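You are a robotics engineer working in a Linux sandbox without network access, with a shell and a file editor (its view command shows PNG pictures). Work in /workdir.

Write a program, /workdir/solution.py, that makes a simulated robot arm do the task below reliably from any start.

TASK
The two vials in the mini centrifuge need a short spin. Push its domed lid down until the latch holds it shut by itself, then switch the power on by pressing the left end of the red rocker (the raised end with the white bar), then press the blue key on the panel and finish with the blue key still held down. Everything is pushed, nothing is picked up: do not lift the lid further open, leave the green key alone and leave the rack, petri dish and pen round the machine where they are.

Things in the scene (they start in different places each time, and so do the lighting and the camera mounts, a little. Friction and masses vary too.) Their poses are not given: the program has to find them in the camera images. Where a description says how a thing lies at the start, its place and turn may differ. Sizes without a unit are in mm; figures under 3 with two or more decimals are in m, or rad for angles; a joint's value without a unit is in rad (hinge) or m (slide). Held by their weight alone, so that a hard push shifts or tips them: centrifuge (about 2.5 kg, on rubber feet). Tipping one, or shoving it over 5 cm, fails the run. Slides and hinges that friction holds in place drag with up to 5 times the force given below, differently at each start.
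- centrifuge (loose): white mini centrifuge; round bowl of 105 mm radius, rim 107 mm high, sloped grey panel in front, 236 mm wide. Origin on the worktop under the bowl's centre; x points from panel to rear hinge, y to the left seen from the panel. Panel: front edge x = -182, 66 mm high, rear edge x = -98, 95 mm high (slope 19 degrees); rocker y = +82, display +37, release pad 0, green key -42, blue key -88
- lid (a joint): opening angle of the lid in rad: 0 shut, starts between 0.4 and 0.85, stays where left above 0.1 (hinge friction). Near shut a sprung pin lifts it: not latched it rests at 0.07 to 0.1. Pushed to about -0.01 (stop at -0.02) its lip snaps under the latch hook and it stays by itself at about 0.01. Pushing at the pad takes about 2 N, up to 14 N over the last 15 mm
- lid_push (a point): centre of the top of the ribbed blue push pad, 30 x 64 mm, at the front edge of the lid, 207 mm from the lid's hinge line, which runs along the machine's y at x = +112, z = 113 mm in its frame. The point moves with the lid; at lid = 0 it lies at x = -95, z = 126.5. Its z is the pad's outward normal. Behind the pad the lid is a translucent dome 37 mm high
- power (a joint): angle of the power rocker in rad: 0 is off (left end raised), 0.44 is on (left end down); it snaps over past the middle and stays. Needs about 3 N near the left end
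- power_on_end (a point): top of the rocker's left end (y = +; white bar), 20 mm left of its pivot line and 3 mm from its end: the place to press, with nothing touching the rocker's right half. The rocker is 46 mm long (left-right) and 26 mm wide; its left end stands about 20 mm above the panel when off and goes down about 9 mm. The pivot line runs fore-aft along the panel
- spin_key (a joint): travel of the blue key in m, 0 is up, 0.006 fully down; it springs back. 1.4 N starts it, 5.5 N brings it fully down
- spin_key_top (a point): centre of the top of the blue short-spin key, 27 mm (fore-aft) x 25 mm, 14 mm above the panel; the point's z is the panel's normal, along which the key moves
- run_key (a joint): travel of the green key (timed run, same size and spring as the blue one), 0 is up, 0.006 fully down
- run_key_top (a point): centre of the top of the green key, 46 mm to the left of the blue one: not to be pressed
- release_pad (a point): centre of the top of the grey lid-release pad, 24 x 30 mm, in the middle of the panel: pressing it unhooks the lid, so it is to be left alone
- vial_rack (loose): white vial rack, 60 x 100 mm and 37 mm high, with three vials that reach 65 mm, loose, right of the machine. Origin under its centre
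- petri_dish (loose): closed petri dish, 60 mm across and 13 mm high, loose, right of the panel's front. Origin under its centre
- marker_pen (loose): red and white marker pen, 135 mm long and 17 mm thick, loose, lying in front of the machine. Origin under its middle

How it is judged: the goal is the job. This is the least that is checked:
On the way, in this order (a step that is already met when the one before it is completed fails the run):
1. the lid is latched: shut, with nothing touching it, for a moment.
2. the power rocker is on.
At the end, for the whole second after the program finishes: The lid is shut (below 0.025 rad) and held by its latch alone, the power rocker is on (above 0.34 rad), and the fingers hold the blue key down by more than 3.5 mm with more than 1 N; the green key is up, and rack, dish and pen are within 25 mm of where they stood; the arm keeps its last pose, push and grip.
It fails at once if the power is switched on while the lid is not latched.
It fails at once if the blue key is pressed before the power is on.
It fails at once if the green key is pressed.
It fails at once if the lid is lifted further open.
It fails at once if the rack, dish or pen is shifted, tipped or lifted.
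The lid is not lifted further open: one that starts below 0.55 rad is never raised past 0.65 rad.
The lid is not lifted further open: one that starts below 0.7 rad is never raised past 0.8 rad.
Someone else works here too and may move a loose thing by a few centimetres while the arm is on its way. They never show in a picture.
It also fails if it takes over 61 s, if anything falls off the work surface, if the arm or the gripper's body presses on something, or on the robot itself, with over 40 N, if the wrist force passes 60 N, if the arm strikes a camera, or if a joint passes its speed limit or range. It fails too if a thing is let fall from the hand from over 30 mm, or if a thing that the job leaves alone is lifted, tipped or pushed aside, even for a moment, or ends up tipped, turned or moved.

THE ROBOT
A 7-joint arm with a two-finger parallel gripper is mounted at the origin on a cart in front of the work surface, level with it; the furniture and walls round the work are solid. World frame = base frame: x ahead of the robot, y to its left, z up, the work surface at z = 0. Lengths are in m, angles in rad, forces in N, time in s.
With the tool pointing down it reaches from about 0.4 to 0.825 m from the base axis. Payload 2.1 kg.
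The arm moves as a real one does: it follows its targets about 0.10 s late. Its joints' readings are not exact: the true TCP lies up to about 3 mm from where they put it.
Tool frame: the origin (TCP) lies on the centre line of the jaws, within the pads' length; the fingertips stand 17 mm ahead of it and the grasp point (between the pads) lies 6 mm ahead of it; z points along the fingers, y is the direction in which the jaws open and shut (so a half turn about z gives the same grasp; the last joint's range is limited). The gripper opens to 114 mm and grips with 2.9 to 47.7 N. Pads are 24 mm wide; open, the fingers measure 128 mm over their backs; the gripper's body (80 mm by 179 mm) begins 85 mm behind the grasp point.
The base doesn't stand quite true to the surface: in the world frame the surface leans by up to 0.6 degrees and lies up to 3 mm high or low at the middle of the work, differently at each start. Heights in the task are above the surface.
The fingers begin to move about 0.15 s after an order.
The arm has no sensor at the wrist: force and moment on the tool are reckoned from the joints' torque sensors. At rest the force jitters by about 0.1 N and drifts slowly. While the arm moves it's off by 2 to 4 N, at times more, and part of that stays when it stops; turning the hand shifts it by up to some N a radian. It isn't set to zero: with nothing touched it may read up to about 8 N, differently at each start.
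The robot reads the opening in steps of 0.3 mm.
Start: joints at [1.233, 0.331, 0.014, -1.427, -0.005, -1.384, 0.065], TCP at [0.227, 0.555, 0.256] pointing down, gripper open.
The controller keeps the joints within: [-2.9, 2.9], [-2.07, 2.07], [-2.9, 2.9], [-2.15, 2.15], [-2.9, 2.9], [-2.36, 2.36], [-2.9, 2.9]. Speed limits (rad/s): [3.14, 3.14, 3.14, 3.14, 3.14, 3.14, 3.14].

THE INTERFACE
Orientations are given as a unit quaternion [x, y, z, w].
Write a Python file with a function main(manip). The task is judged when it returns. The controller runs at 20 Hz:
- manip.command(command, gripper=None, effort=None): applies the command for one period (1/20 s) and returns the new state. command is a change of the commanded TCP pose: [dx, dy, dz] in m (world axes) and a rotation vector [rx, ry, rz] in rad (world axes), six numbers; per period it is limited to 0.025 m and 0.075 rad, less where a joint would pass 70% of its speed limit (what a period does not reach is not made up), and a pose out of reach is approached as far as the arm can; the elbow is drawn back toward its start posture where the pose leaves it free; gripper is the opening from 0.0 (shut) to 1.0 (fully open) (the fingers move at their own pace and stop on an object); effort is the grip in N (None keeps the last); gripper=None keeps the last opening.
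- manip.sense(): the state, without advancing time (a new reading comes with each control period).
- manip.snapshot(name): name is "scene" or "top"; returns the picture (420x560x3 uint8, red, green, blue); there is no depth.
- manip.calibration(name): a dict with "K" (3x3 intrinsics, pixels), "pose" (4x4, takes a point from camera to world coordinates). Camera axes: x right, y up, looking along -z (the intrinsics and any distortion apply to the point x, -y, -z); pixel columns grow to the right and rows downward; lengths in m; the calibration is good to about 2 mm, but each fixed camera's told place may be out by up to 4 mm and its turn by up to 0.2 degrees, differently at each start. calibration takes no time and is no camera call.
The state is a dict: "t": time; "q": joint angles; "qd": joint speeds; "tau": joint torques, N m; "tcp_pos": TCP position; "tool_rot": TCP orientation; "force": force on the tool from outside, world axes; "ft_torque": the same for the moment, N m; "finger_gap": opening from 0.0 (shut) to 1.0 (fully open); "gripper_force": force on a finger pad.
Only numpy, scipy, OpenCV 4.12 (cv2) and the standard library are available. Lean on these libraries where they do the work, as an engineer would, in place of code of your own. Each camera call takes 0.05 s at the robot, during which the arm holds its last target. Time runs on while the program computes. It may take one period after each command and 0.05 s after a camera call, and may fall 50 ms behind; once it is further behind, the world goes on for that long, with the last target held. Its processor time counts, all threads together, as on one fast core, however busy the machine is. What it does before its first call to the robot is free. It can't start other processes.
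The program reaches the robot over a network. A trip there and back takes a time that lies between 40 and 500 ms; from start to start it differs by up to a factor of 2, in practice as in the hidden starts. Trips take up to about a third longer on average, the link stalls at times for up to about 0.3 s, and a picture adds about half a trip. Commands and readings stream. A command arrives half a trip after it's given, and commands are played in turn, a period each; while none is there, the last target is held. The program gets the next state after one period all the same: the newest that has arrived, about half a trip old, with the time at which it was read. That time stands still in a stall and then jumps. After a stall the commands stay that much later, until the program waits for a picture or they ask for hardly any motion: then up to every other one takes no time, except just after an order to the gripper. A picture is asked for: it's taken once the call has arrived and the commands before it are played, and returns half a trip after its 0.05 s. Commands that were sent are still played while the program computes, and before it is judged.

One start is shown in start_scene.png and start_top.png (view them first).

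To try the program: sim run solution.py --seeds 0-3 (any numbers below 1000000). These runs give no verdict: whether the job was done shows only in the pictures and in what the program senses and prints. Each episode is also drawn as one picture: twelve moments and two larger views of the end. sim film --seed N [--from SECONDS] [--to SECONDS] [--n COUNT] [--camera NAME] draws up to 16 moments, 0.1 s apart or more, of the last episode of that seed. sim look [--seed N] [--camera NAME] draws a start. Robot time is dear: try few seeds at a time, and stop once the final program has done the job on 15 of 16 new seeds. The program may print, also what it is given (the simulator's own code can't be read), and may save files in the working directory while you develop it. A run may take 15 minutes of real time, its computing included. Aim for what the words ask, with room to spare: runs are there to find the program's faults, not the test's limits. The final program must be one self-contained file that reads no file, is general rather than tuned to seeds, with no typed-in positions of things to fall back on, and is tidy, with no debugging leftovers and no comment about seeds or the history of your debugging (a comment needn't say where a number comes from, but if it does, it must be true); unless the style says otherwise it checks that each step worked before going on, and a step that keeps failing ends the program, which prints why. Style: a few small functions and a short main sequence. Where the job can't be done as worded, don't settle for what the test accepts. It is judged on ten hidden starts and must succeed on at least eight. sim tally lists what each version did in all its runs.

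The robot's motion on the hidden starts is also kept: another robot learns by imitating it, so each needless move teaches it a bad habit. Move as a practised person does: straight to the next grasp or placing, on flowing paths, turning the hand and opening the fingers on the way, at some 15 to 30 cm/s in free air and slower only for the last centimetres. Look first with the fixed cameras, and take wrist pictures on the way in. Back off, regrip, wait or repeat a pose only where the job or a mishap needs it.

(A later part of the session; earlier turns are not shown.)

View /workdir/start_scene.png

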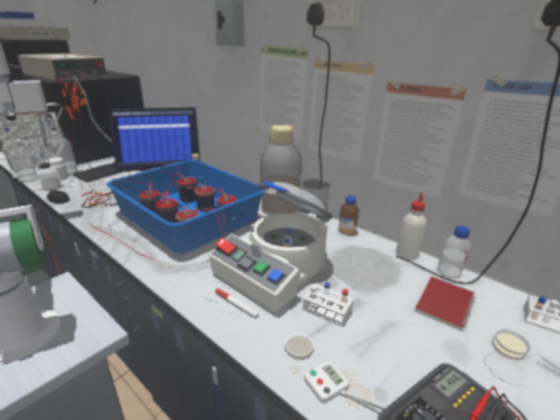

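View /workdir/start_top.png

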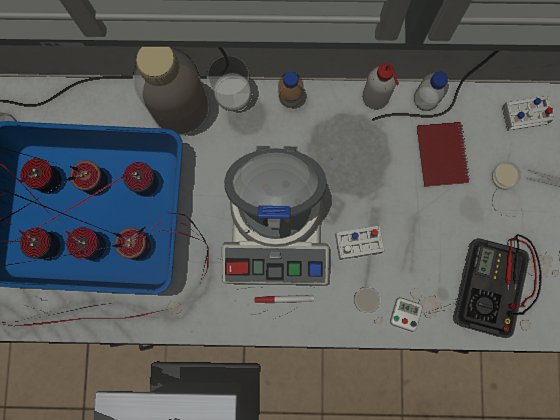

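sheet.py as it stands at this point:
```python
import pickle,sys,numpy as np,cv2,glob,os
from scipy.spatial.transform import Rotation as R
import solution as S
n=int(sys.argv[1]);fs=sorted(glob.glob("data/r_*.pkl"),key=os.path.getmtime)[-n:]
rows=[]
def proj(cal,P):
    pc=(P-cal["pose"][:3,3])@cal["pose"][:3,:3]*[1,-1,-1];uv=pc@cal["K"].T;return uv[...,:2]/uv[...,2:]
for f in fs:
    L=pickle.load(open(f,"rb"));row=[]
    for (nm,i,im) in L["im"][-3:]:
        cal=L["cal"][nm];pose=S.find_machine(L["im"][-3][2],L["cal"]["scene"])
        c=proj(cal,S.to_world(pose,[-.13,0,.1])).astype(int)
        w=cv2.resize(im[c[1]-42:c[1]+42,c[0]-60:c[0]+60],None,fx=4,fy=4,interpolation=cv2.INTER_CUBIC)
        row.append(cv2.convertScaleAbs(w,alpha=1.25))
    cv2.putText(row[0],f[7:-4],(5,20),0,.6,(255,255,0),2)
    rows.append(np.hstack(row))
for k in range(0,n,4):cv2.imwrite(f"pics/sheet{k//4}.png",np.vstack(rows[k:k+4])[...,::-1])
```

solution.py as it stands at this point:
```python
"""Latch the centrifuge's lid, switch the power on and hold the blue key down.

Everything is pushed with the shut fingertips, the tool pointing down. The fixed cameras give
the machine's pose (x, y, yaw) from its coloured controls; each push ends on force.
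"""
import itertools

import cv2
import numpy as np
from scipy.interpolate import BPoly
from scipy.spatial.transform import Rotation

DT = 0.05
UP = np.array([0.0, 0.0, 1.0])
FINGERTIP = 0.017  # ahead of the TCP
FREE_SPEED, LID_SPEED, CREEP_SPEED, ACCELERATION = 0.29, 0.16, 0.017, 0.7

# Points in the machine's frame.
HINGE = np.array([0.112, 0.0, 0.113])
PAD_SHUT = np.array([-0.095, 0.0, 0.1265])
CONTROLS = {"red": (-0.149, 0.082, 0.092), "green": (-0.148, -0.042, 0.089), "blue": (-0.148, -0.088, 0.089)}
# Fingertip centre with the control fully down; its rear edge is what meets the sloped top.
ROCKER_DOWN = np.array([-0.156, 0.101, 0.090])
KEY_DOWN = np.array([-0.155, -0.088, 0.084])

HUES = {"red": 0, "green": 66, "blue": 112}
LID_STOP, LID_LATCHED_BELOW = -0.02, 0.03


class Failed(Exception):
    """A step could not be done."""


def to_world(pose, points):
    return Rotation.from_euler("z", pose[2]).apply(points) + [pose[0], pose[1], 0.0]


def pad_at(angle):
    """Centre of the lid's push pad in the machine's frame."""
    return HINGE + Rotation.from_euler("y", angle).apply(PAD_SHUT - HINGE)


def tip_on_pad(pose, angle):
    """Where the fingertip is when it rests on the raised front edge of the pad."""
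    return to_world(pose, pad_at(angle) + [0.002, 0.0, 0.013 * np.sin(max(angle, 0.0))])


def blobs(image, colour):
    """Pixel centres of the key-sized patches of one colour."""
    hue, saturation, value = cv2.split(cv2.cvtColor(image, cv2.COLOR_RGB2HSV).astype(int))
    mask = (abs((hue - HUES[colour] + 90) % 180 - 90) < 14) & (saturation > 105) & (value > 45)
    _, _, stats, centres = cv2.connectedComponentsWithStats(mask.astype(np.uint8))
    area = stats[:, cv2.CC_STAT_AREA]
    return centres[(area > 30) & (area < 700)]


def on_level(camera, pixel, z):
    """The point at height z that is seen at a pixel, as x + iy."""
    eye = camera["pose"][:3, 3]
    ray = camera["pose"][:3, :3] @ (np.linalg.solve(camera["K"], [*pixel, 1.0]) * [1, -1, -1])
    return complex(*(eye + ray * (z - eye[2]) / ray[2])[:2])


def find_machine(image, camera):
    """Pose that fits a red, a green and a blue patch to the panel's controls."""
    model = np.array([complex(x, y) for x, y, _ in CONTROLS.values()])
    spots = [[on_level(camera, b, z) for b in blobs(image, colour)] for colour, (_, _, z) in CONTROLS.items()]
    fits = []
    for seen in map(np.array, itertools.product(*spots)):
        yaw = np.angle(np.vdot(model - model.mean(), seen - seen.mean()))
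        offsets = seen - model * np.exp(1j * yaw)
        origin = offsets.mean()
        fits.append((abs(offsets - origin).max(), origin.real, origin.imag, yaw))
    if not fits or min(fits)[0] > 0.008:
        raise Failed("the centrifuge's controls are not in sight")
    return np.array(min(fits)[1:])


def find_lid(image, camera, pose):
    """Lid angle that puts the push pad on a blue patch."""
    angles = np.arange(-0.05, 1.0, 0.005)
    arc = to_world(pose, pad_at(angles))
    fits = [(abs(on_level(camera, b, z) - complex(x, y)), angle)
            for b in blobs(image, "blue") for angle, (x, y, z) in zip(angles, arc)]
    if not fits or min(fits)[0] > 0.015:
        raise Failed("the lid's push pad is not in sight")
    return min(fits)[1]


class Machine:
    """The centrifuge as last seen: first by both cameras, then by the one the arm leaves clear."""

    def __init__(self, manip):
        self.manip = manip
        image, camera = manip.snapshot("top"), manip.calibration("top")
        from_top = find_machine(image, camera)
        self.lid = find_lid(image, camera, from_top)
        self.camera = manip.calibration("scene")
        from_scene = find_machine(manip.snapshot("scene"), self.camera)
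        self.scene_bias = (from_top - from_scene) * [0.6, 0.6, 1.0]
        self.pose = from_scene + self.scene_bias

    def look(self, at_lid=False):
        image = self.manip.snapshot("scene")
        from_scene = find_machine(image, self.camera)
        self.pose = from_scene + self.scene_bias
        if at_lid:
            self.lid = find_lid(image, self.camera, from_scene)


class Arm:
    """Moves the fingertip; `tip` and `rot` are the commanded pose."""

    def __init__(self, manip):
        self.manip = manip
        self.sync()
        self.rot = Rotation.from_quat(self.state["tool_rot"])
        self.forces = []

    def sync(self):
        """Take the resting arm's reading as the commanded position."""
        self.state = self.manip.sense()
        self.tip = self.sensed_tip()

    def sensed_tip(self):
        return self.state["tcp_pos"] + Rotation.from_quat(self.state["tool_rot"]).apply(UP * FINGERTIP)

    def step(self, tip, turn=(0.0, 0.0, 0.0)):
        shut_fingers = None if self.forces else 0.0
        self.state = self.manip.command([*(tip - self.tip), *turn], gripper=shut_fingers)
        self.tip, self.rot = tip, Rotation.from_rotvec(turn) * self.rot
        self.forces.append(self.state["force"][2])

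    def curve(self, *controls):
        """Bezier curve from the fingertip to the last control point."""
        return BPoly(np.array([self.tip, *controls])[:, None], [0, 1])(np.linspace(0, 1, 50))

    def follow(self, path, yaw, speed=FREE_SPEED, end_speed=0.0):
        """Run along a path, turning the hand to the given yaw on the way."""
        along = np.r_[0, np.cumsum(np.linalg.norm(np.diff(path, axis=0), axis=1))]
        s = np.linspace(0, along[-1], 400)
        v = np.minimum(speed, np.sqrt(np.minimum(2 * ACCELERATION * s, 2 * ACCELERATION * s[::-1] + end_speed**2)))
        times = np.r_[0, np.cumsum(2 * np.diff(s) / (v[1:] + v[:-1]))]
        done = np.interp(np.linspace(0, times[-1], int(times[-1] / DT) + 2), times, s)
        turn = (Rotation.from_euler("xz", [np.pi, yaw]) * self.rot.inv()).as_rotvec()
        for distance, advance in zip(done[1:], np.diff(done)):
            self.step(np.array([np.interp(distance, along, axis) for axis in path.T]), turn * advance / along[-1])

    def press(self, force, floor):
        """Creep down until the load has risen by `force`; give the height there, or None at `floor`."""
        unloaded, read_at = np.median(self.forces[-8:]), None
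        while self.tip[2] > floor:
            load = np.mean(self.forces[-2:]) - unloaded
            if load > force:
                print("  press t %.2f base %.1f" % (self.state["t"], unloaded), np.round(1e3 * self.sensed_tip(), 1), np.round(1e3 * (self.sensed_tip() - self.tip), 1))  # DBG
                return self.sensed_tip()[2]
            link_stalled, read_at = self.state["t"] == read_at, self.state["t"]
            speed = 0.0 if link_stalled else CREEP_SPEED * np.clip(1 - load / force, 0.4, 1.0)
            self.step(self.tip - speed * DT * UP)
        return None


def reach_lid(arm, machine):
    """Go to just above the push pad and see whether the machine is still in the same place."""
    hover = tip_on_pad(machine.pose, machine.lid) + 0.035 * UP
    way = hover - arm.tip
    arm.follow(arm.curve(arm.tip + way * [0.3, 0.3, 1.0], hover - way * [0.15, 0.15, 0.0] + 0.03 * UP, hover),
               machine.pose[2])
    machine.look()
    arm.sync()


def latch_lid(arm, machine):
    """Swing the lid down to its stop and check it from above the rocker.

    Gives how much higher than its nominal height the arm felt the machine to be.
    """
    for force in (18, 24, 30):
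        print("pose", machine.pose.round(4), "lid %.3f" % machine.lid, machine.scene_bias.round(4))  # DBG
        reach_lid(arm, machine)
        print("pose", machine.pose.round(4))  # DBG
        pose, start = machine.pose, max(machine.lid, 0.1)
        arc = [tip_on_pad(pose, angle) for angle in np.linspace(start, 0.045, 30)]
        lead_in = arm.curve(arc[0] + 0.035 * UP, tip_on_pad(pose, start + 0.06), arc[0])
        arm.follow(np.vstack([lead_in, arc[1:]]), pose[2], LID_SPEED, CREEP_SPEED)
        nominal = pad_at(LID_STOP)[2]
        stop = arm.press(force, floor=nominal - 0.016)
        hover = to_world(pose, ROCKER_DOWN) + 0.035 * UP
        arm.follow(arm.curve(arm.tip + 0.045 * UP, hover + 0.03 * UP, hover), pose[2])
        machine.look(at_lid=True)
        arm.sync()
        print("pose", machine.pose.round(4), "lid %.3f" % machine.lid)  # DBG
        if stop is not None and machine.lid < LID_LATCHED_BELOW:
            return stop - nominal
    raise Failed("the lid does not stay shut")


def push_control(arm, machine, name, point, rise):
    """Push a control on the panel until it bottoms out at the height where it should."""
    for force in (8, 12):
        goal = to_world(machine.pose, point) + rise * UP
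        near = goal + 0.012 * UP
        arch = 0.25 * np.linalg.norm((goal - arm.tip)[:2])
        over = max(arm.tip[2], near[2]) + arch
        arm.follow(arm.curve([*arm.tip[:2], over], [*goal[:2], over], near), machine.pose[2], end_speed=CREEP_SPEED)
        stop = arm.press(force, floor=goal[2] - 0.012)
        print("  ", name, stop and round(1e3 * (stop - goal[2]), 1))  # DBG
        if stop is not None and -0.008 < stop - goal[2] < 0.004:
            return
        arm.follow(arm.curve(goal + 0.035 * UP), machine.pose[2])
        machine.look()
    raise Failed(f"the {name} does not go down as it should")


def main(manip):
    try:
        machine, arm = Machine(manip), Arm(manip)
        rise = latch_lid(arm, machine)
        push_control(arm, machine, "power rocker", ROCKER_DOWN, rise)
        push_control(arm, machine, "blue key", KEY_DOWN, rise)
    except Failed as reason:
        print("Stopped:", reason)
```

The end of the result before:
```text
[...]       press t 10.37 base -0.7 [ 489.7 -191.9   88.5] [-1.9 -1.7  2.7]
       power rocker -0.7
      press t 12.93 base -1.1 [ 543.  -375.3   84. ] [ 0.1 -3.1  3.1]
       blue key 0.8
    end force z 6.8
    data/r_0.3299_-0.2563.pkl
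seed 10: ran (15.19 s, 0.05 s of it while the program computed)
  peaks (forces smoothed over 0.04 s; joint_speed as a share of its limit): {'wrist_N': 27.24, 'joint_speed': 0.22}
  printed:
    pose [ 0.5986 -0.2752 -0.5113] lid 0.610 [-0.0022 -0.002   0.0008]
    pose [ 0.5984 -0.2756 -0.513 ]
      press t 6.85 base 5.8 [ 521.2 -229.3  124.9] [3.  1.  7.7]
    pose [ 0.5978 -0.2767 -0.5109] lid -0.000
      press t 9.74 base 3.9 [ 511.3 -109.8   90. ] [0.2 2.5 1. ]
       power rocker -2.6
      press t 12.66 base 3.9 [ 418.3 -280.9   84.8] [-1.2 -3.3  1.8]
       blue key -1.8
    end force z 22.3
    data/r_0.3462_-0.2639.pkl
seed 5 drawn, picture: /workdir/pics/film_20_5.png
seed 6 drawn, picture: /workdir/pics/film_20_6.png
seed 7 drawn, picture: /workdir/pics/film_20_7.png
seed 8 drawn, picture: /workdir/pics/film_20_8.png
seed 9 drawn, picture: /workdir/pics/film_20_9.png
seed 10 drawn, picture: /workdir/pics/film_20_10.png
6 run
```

```bash
cd /workdir; cat > v2.py <<'E'
import pickle,numpy as np,cv2,glob
import solution as S
rows=[]
for f in ["0.3332_-0.2662","0.3428_-0.2775","0.3429_-0.2567","0.3276_-0.2471"]:
    L=pickle.load(open(f"data/r_{f}.pkl","rb"));im=L["im"][3][2];cal=L["cal"]["scene"]
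    pose=S.find_machine(im,cal)
    pc=(S.to_world(pose,S.PAD_SHUT)-cal["pose"][:3,3])@cal["pose"][:3,:3]*[1,-1,-1];uv=cal["K"]@pc;c=(uv[:2]/uv[2]).astype(int)
    w=im[c[1]-35:c[1]+25,c[0]-35:c[0]+25]
    h,s,v=cv2.split(cv2.cvtColor(w,cv2.COLOR_RGB2HSV).astype(int))
    m=((abs(h-112)<14)&(s>105)&(v>45)).astype(np.uint8)*255
    hh=cv2.applyColorMap(np.clip((h-98)*12,0,255).astype(np.uint8),cv2.COLORMAP_JET)[...,::-1]*(s>80)[...,None]
    rows.append(np.vstack([cv2.resize(x.astype(np.uint8),None,fx=7,fy=7,interpolation=0) for x in (w,np.dstack([m]*3),hh)]))
cv2.imwrite("pics/v2.png",np.hstack(rows)[...,::-1])
E
python3 v2.py
```

View /workdir/pics/v2.png

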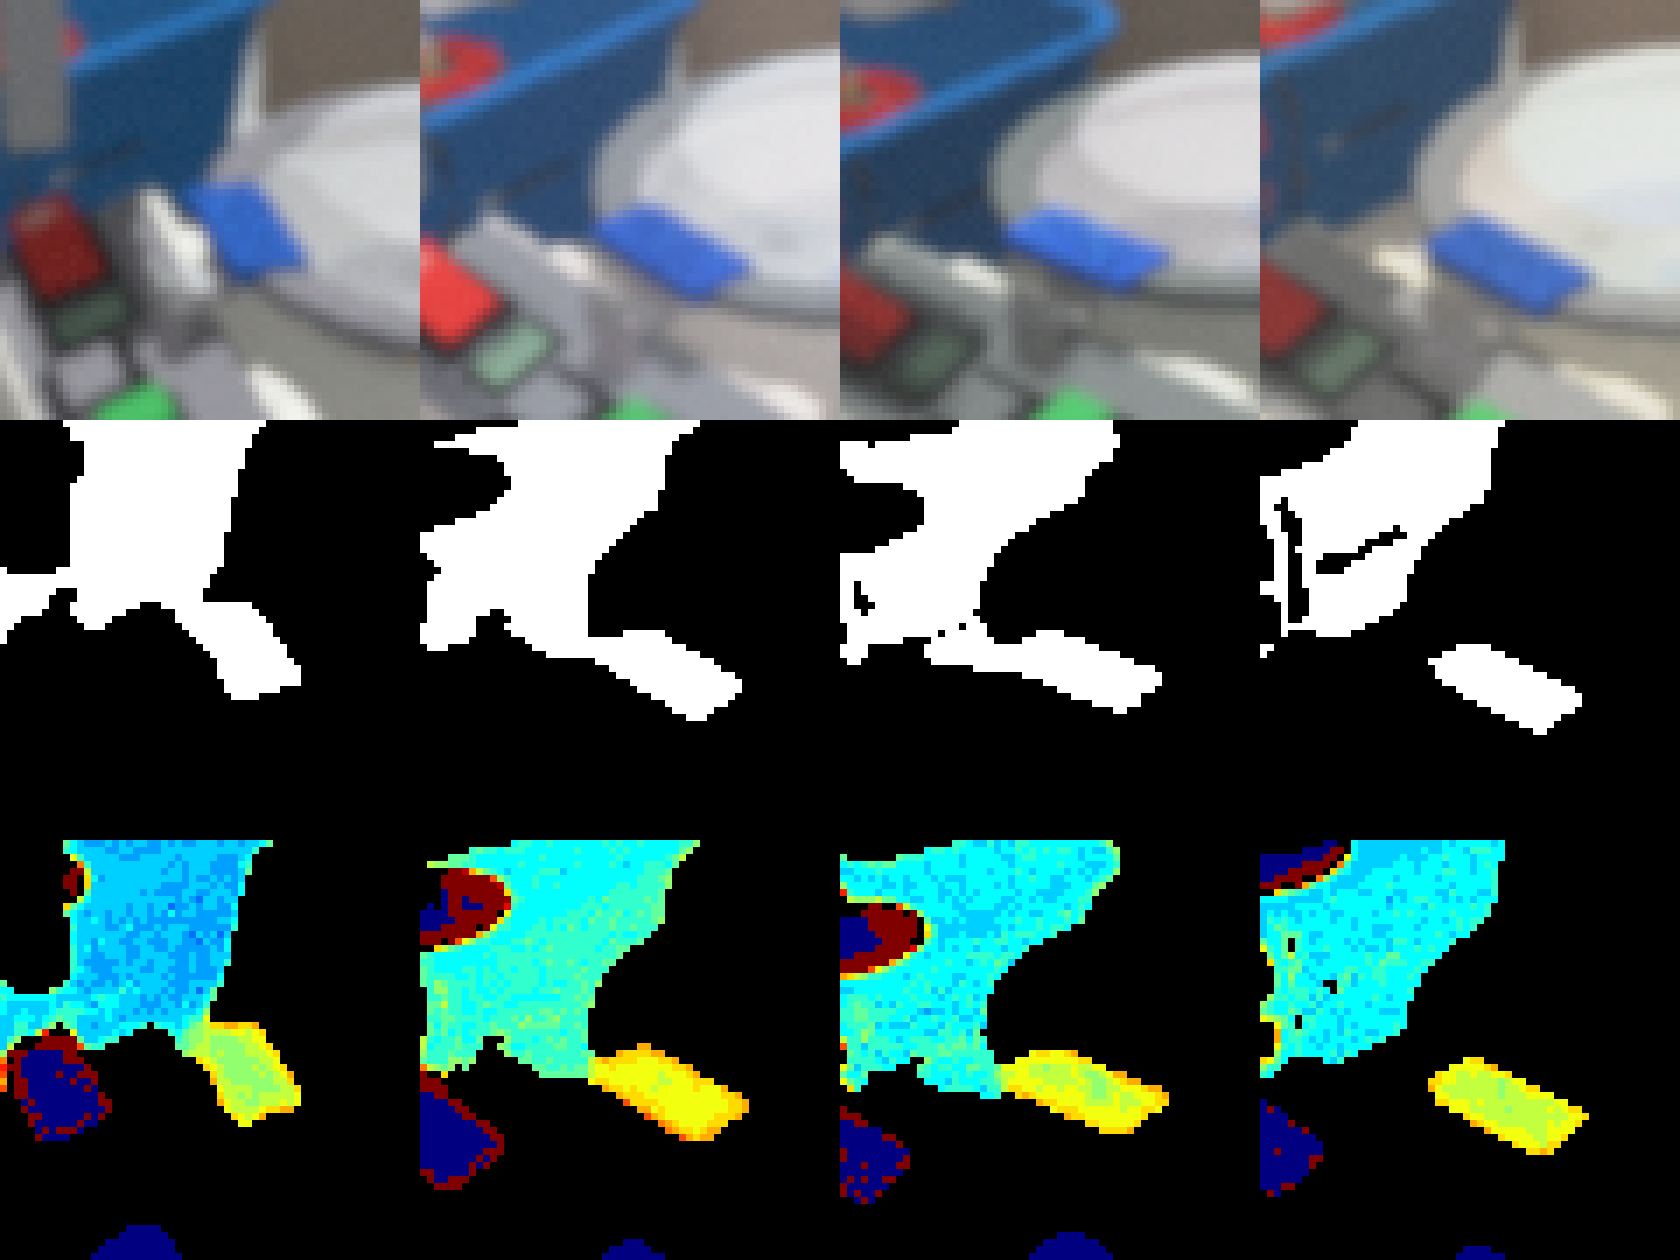

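```bash
cd /workdir; python3 - <<'E'
s=open("solution.py").read()
def r(a,b):
    global s
    assert a in s,a
    s=s.replace(a,b)
a=s.index("def pad_at");b=s.index("def tip_on_pad")
s=s[:a]+'''def pad_at(angle, offset=0.0):
    """Centre of the lid's push pad, or points offset from it on the lid, in the machine's frame."""
    return HINGE + Rotation.from_euler("y", angle).apply(PAD_SHUT + offset - HINGE)


'''+s[b:]
a=s.index("def blobs");b=s.index("def on_level")
s=s[:a]+'''def colour_mask(image, colour):
    hue, saturation, value = cv2.split(cv2.cvtColor(image, cv2.COLOR_RGB2HSV).astype(int))
    return ((abs((hue - HUES[colour] + 90) % 180 - 90) < 14) & (saturation > 105) & (value > 45)).astype(np.uint8)


def blobs(image, colour):
    """Pixel centres of the key-sized patches of one colour."""
    _, _, stats, centres = cv2.connectedComponentsWithStats(colour_mask(image, colour))
    area = stats[:, cv2.CC_STAT_AREA]
    return centres[(area > 30) & (area < 700)]


def project(camera, points):
    """Pixel (column, row) of each world point."""
    pixels = ((points - camera["pose"][:3, 3]) @ camera["pose"][:3, :3] * [1, -1, -1]) @ camera["K"].T
    return pixels[:, :2] / pixels[:, 2:]


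'''+s[b:]
a=s.index("def find_lid");b=s.index("class Machine")
s=s[:a]+'''def find_lid(image, camera, pose, widest):
    """Lid angle at which the push pad's outline is blue inside and not blue round about."""
    blue = colour_mask(image, "blue").astype(float)
    grid = np.mgrid[-0.026:0.027:0.004, -0.042:0.043:0.004, -0.002:0:1].reshape(3, -1).T
    inside = np.all(abs(grid[:, :2]) < PAD_HALF_SIZE, axis=1)
    fits = []
    for angle in np.arange(-0.04, widest, 0.01):
        seen = map_coordinates(blue, project(camera, to_world(pose, pad_at(angle, grid))).T[::-1], order=1)
        fits.append((seen[inside].mean() - seen[~inside].mean(), angle))
    print("   padfit", np.round(max(fits), 3))  # DBG
    if max(fits)[0] < 0.35:
        raise Failed("the lid's push pad is not in sight")
    return max(fits)[1]


'''+s[b:]
r("PAD_SHUT = np.array([-0.095, 0.0, 0.1265])\n","PAD_SHUT = np.array([-0.095, 0.0, 0.1265])\nPAD_HALF_SIZE = (0.015, 0.032)\n")
r("from scipy.spatial","from scipy.ndimage import map_coordinates\nfrom scipy.spatial")
r("camera, from_top)","camera, from_top, widest=1.0)")
r("self.camera, from_scene)","self.camera, from_scene, widest=0.3)")
r('''        self.sync()
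''','''        self.state = manip.sense()
        self.tip = self.sensed_tip()
''')
r('''
    def sync(self):
        """Take the resting arm's reading as the commanded position."""
        self.state = self.manip.sense()
        self.tip = self.sensed_tip()
''','')
r("        arm.sync()\n","");r("    arm.sync()\n","")
r("while self.tip[2] > floor","while self.sensed_tip()[2] > floor")
r("nominal - 0.016","nominal - 0.012");r("goal[2] - 0.012","goal[2] - 0.008")
r("stop is not None and -0.008 < stop - goal[2] < 0.004","stop is not None and stop < goal[2] + 0.004")
r("(8, 12)","(9, 13)")
open("solution.py","w").write(s)
E
cat > off.py <<'E'
import pickle,numpy as np,glob,time,sys
import solution as S
for f in sorted(glob.glob("data/r_*.pkl")):
    L=pickle.load(open(f,"rb"));print(f)
    for k,w in((0,1.0),(3,.3)):
        n,_,im=L["im"][k];cal=L["cal"][n];t=time.process_time()
        S.find_lid(im,cal,S.find_machine(im,cal),w)
    t=time.process_time()-t
print(t)
E
python3 off.py | paste - - -
```

```text
data/r_0.3238_-0.2686.pkl	   padfit [0.973 0.45 ]	   padfit [0.824 0.01 ]
data/r_0.3276_-0.2471.pkl	   padfit [0.845 0.74 ]	   padfit [ 0.84 -0.02]
data/r_0.3298_-0.2717.pkl	   padfit [0.946 0.64 ]	   padfit [0.841 0.01 ]
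data/r_0.3299_-0.2563.pkl	   padfit [0.847 0.68 ]	   padfit [0.836 0.01 ]
data/r_0.3332_-0.2662.pkl	   padfit [0.961 0.46 ]	   padfit [0.699 0.05 ]
data/r_0.3428_-0.2775.pkl	   padfit [0.816 0.79 ]	   padfit [0.812 0.01 ]
data/r_0.3429_-0.2567.pkl	   padfit [0.956 0.53 ]	   padfit [0.714 0.   ]
data/r_0.3459_-0.2515.pkl	   padfit [0.875 0.72 ]	   padfit [0.866 0.01 ]
data/r_0.3462_-0.2639.pkl	   padfit [0.935 0.62 ]	   padfit [0.796 0.01 ]
data/r_0.3583_-0.2537.pkl	   padfit [0.881 0.65 ]	   padfit [0.87 0.01]
data/r_0.3601_-0.2539.pkl	   padfit [0.956 0.54 ]	   padfit [0.864 0.01 ]
0.03672432099999989
```

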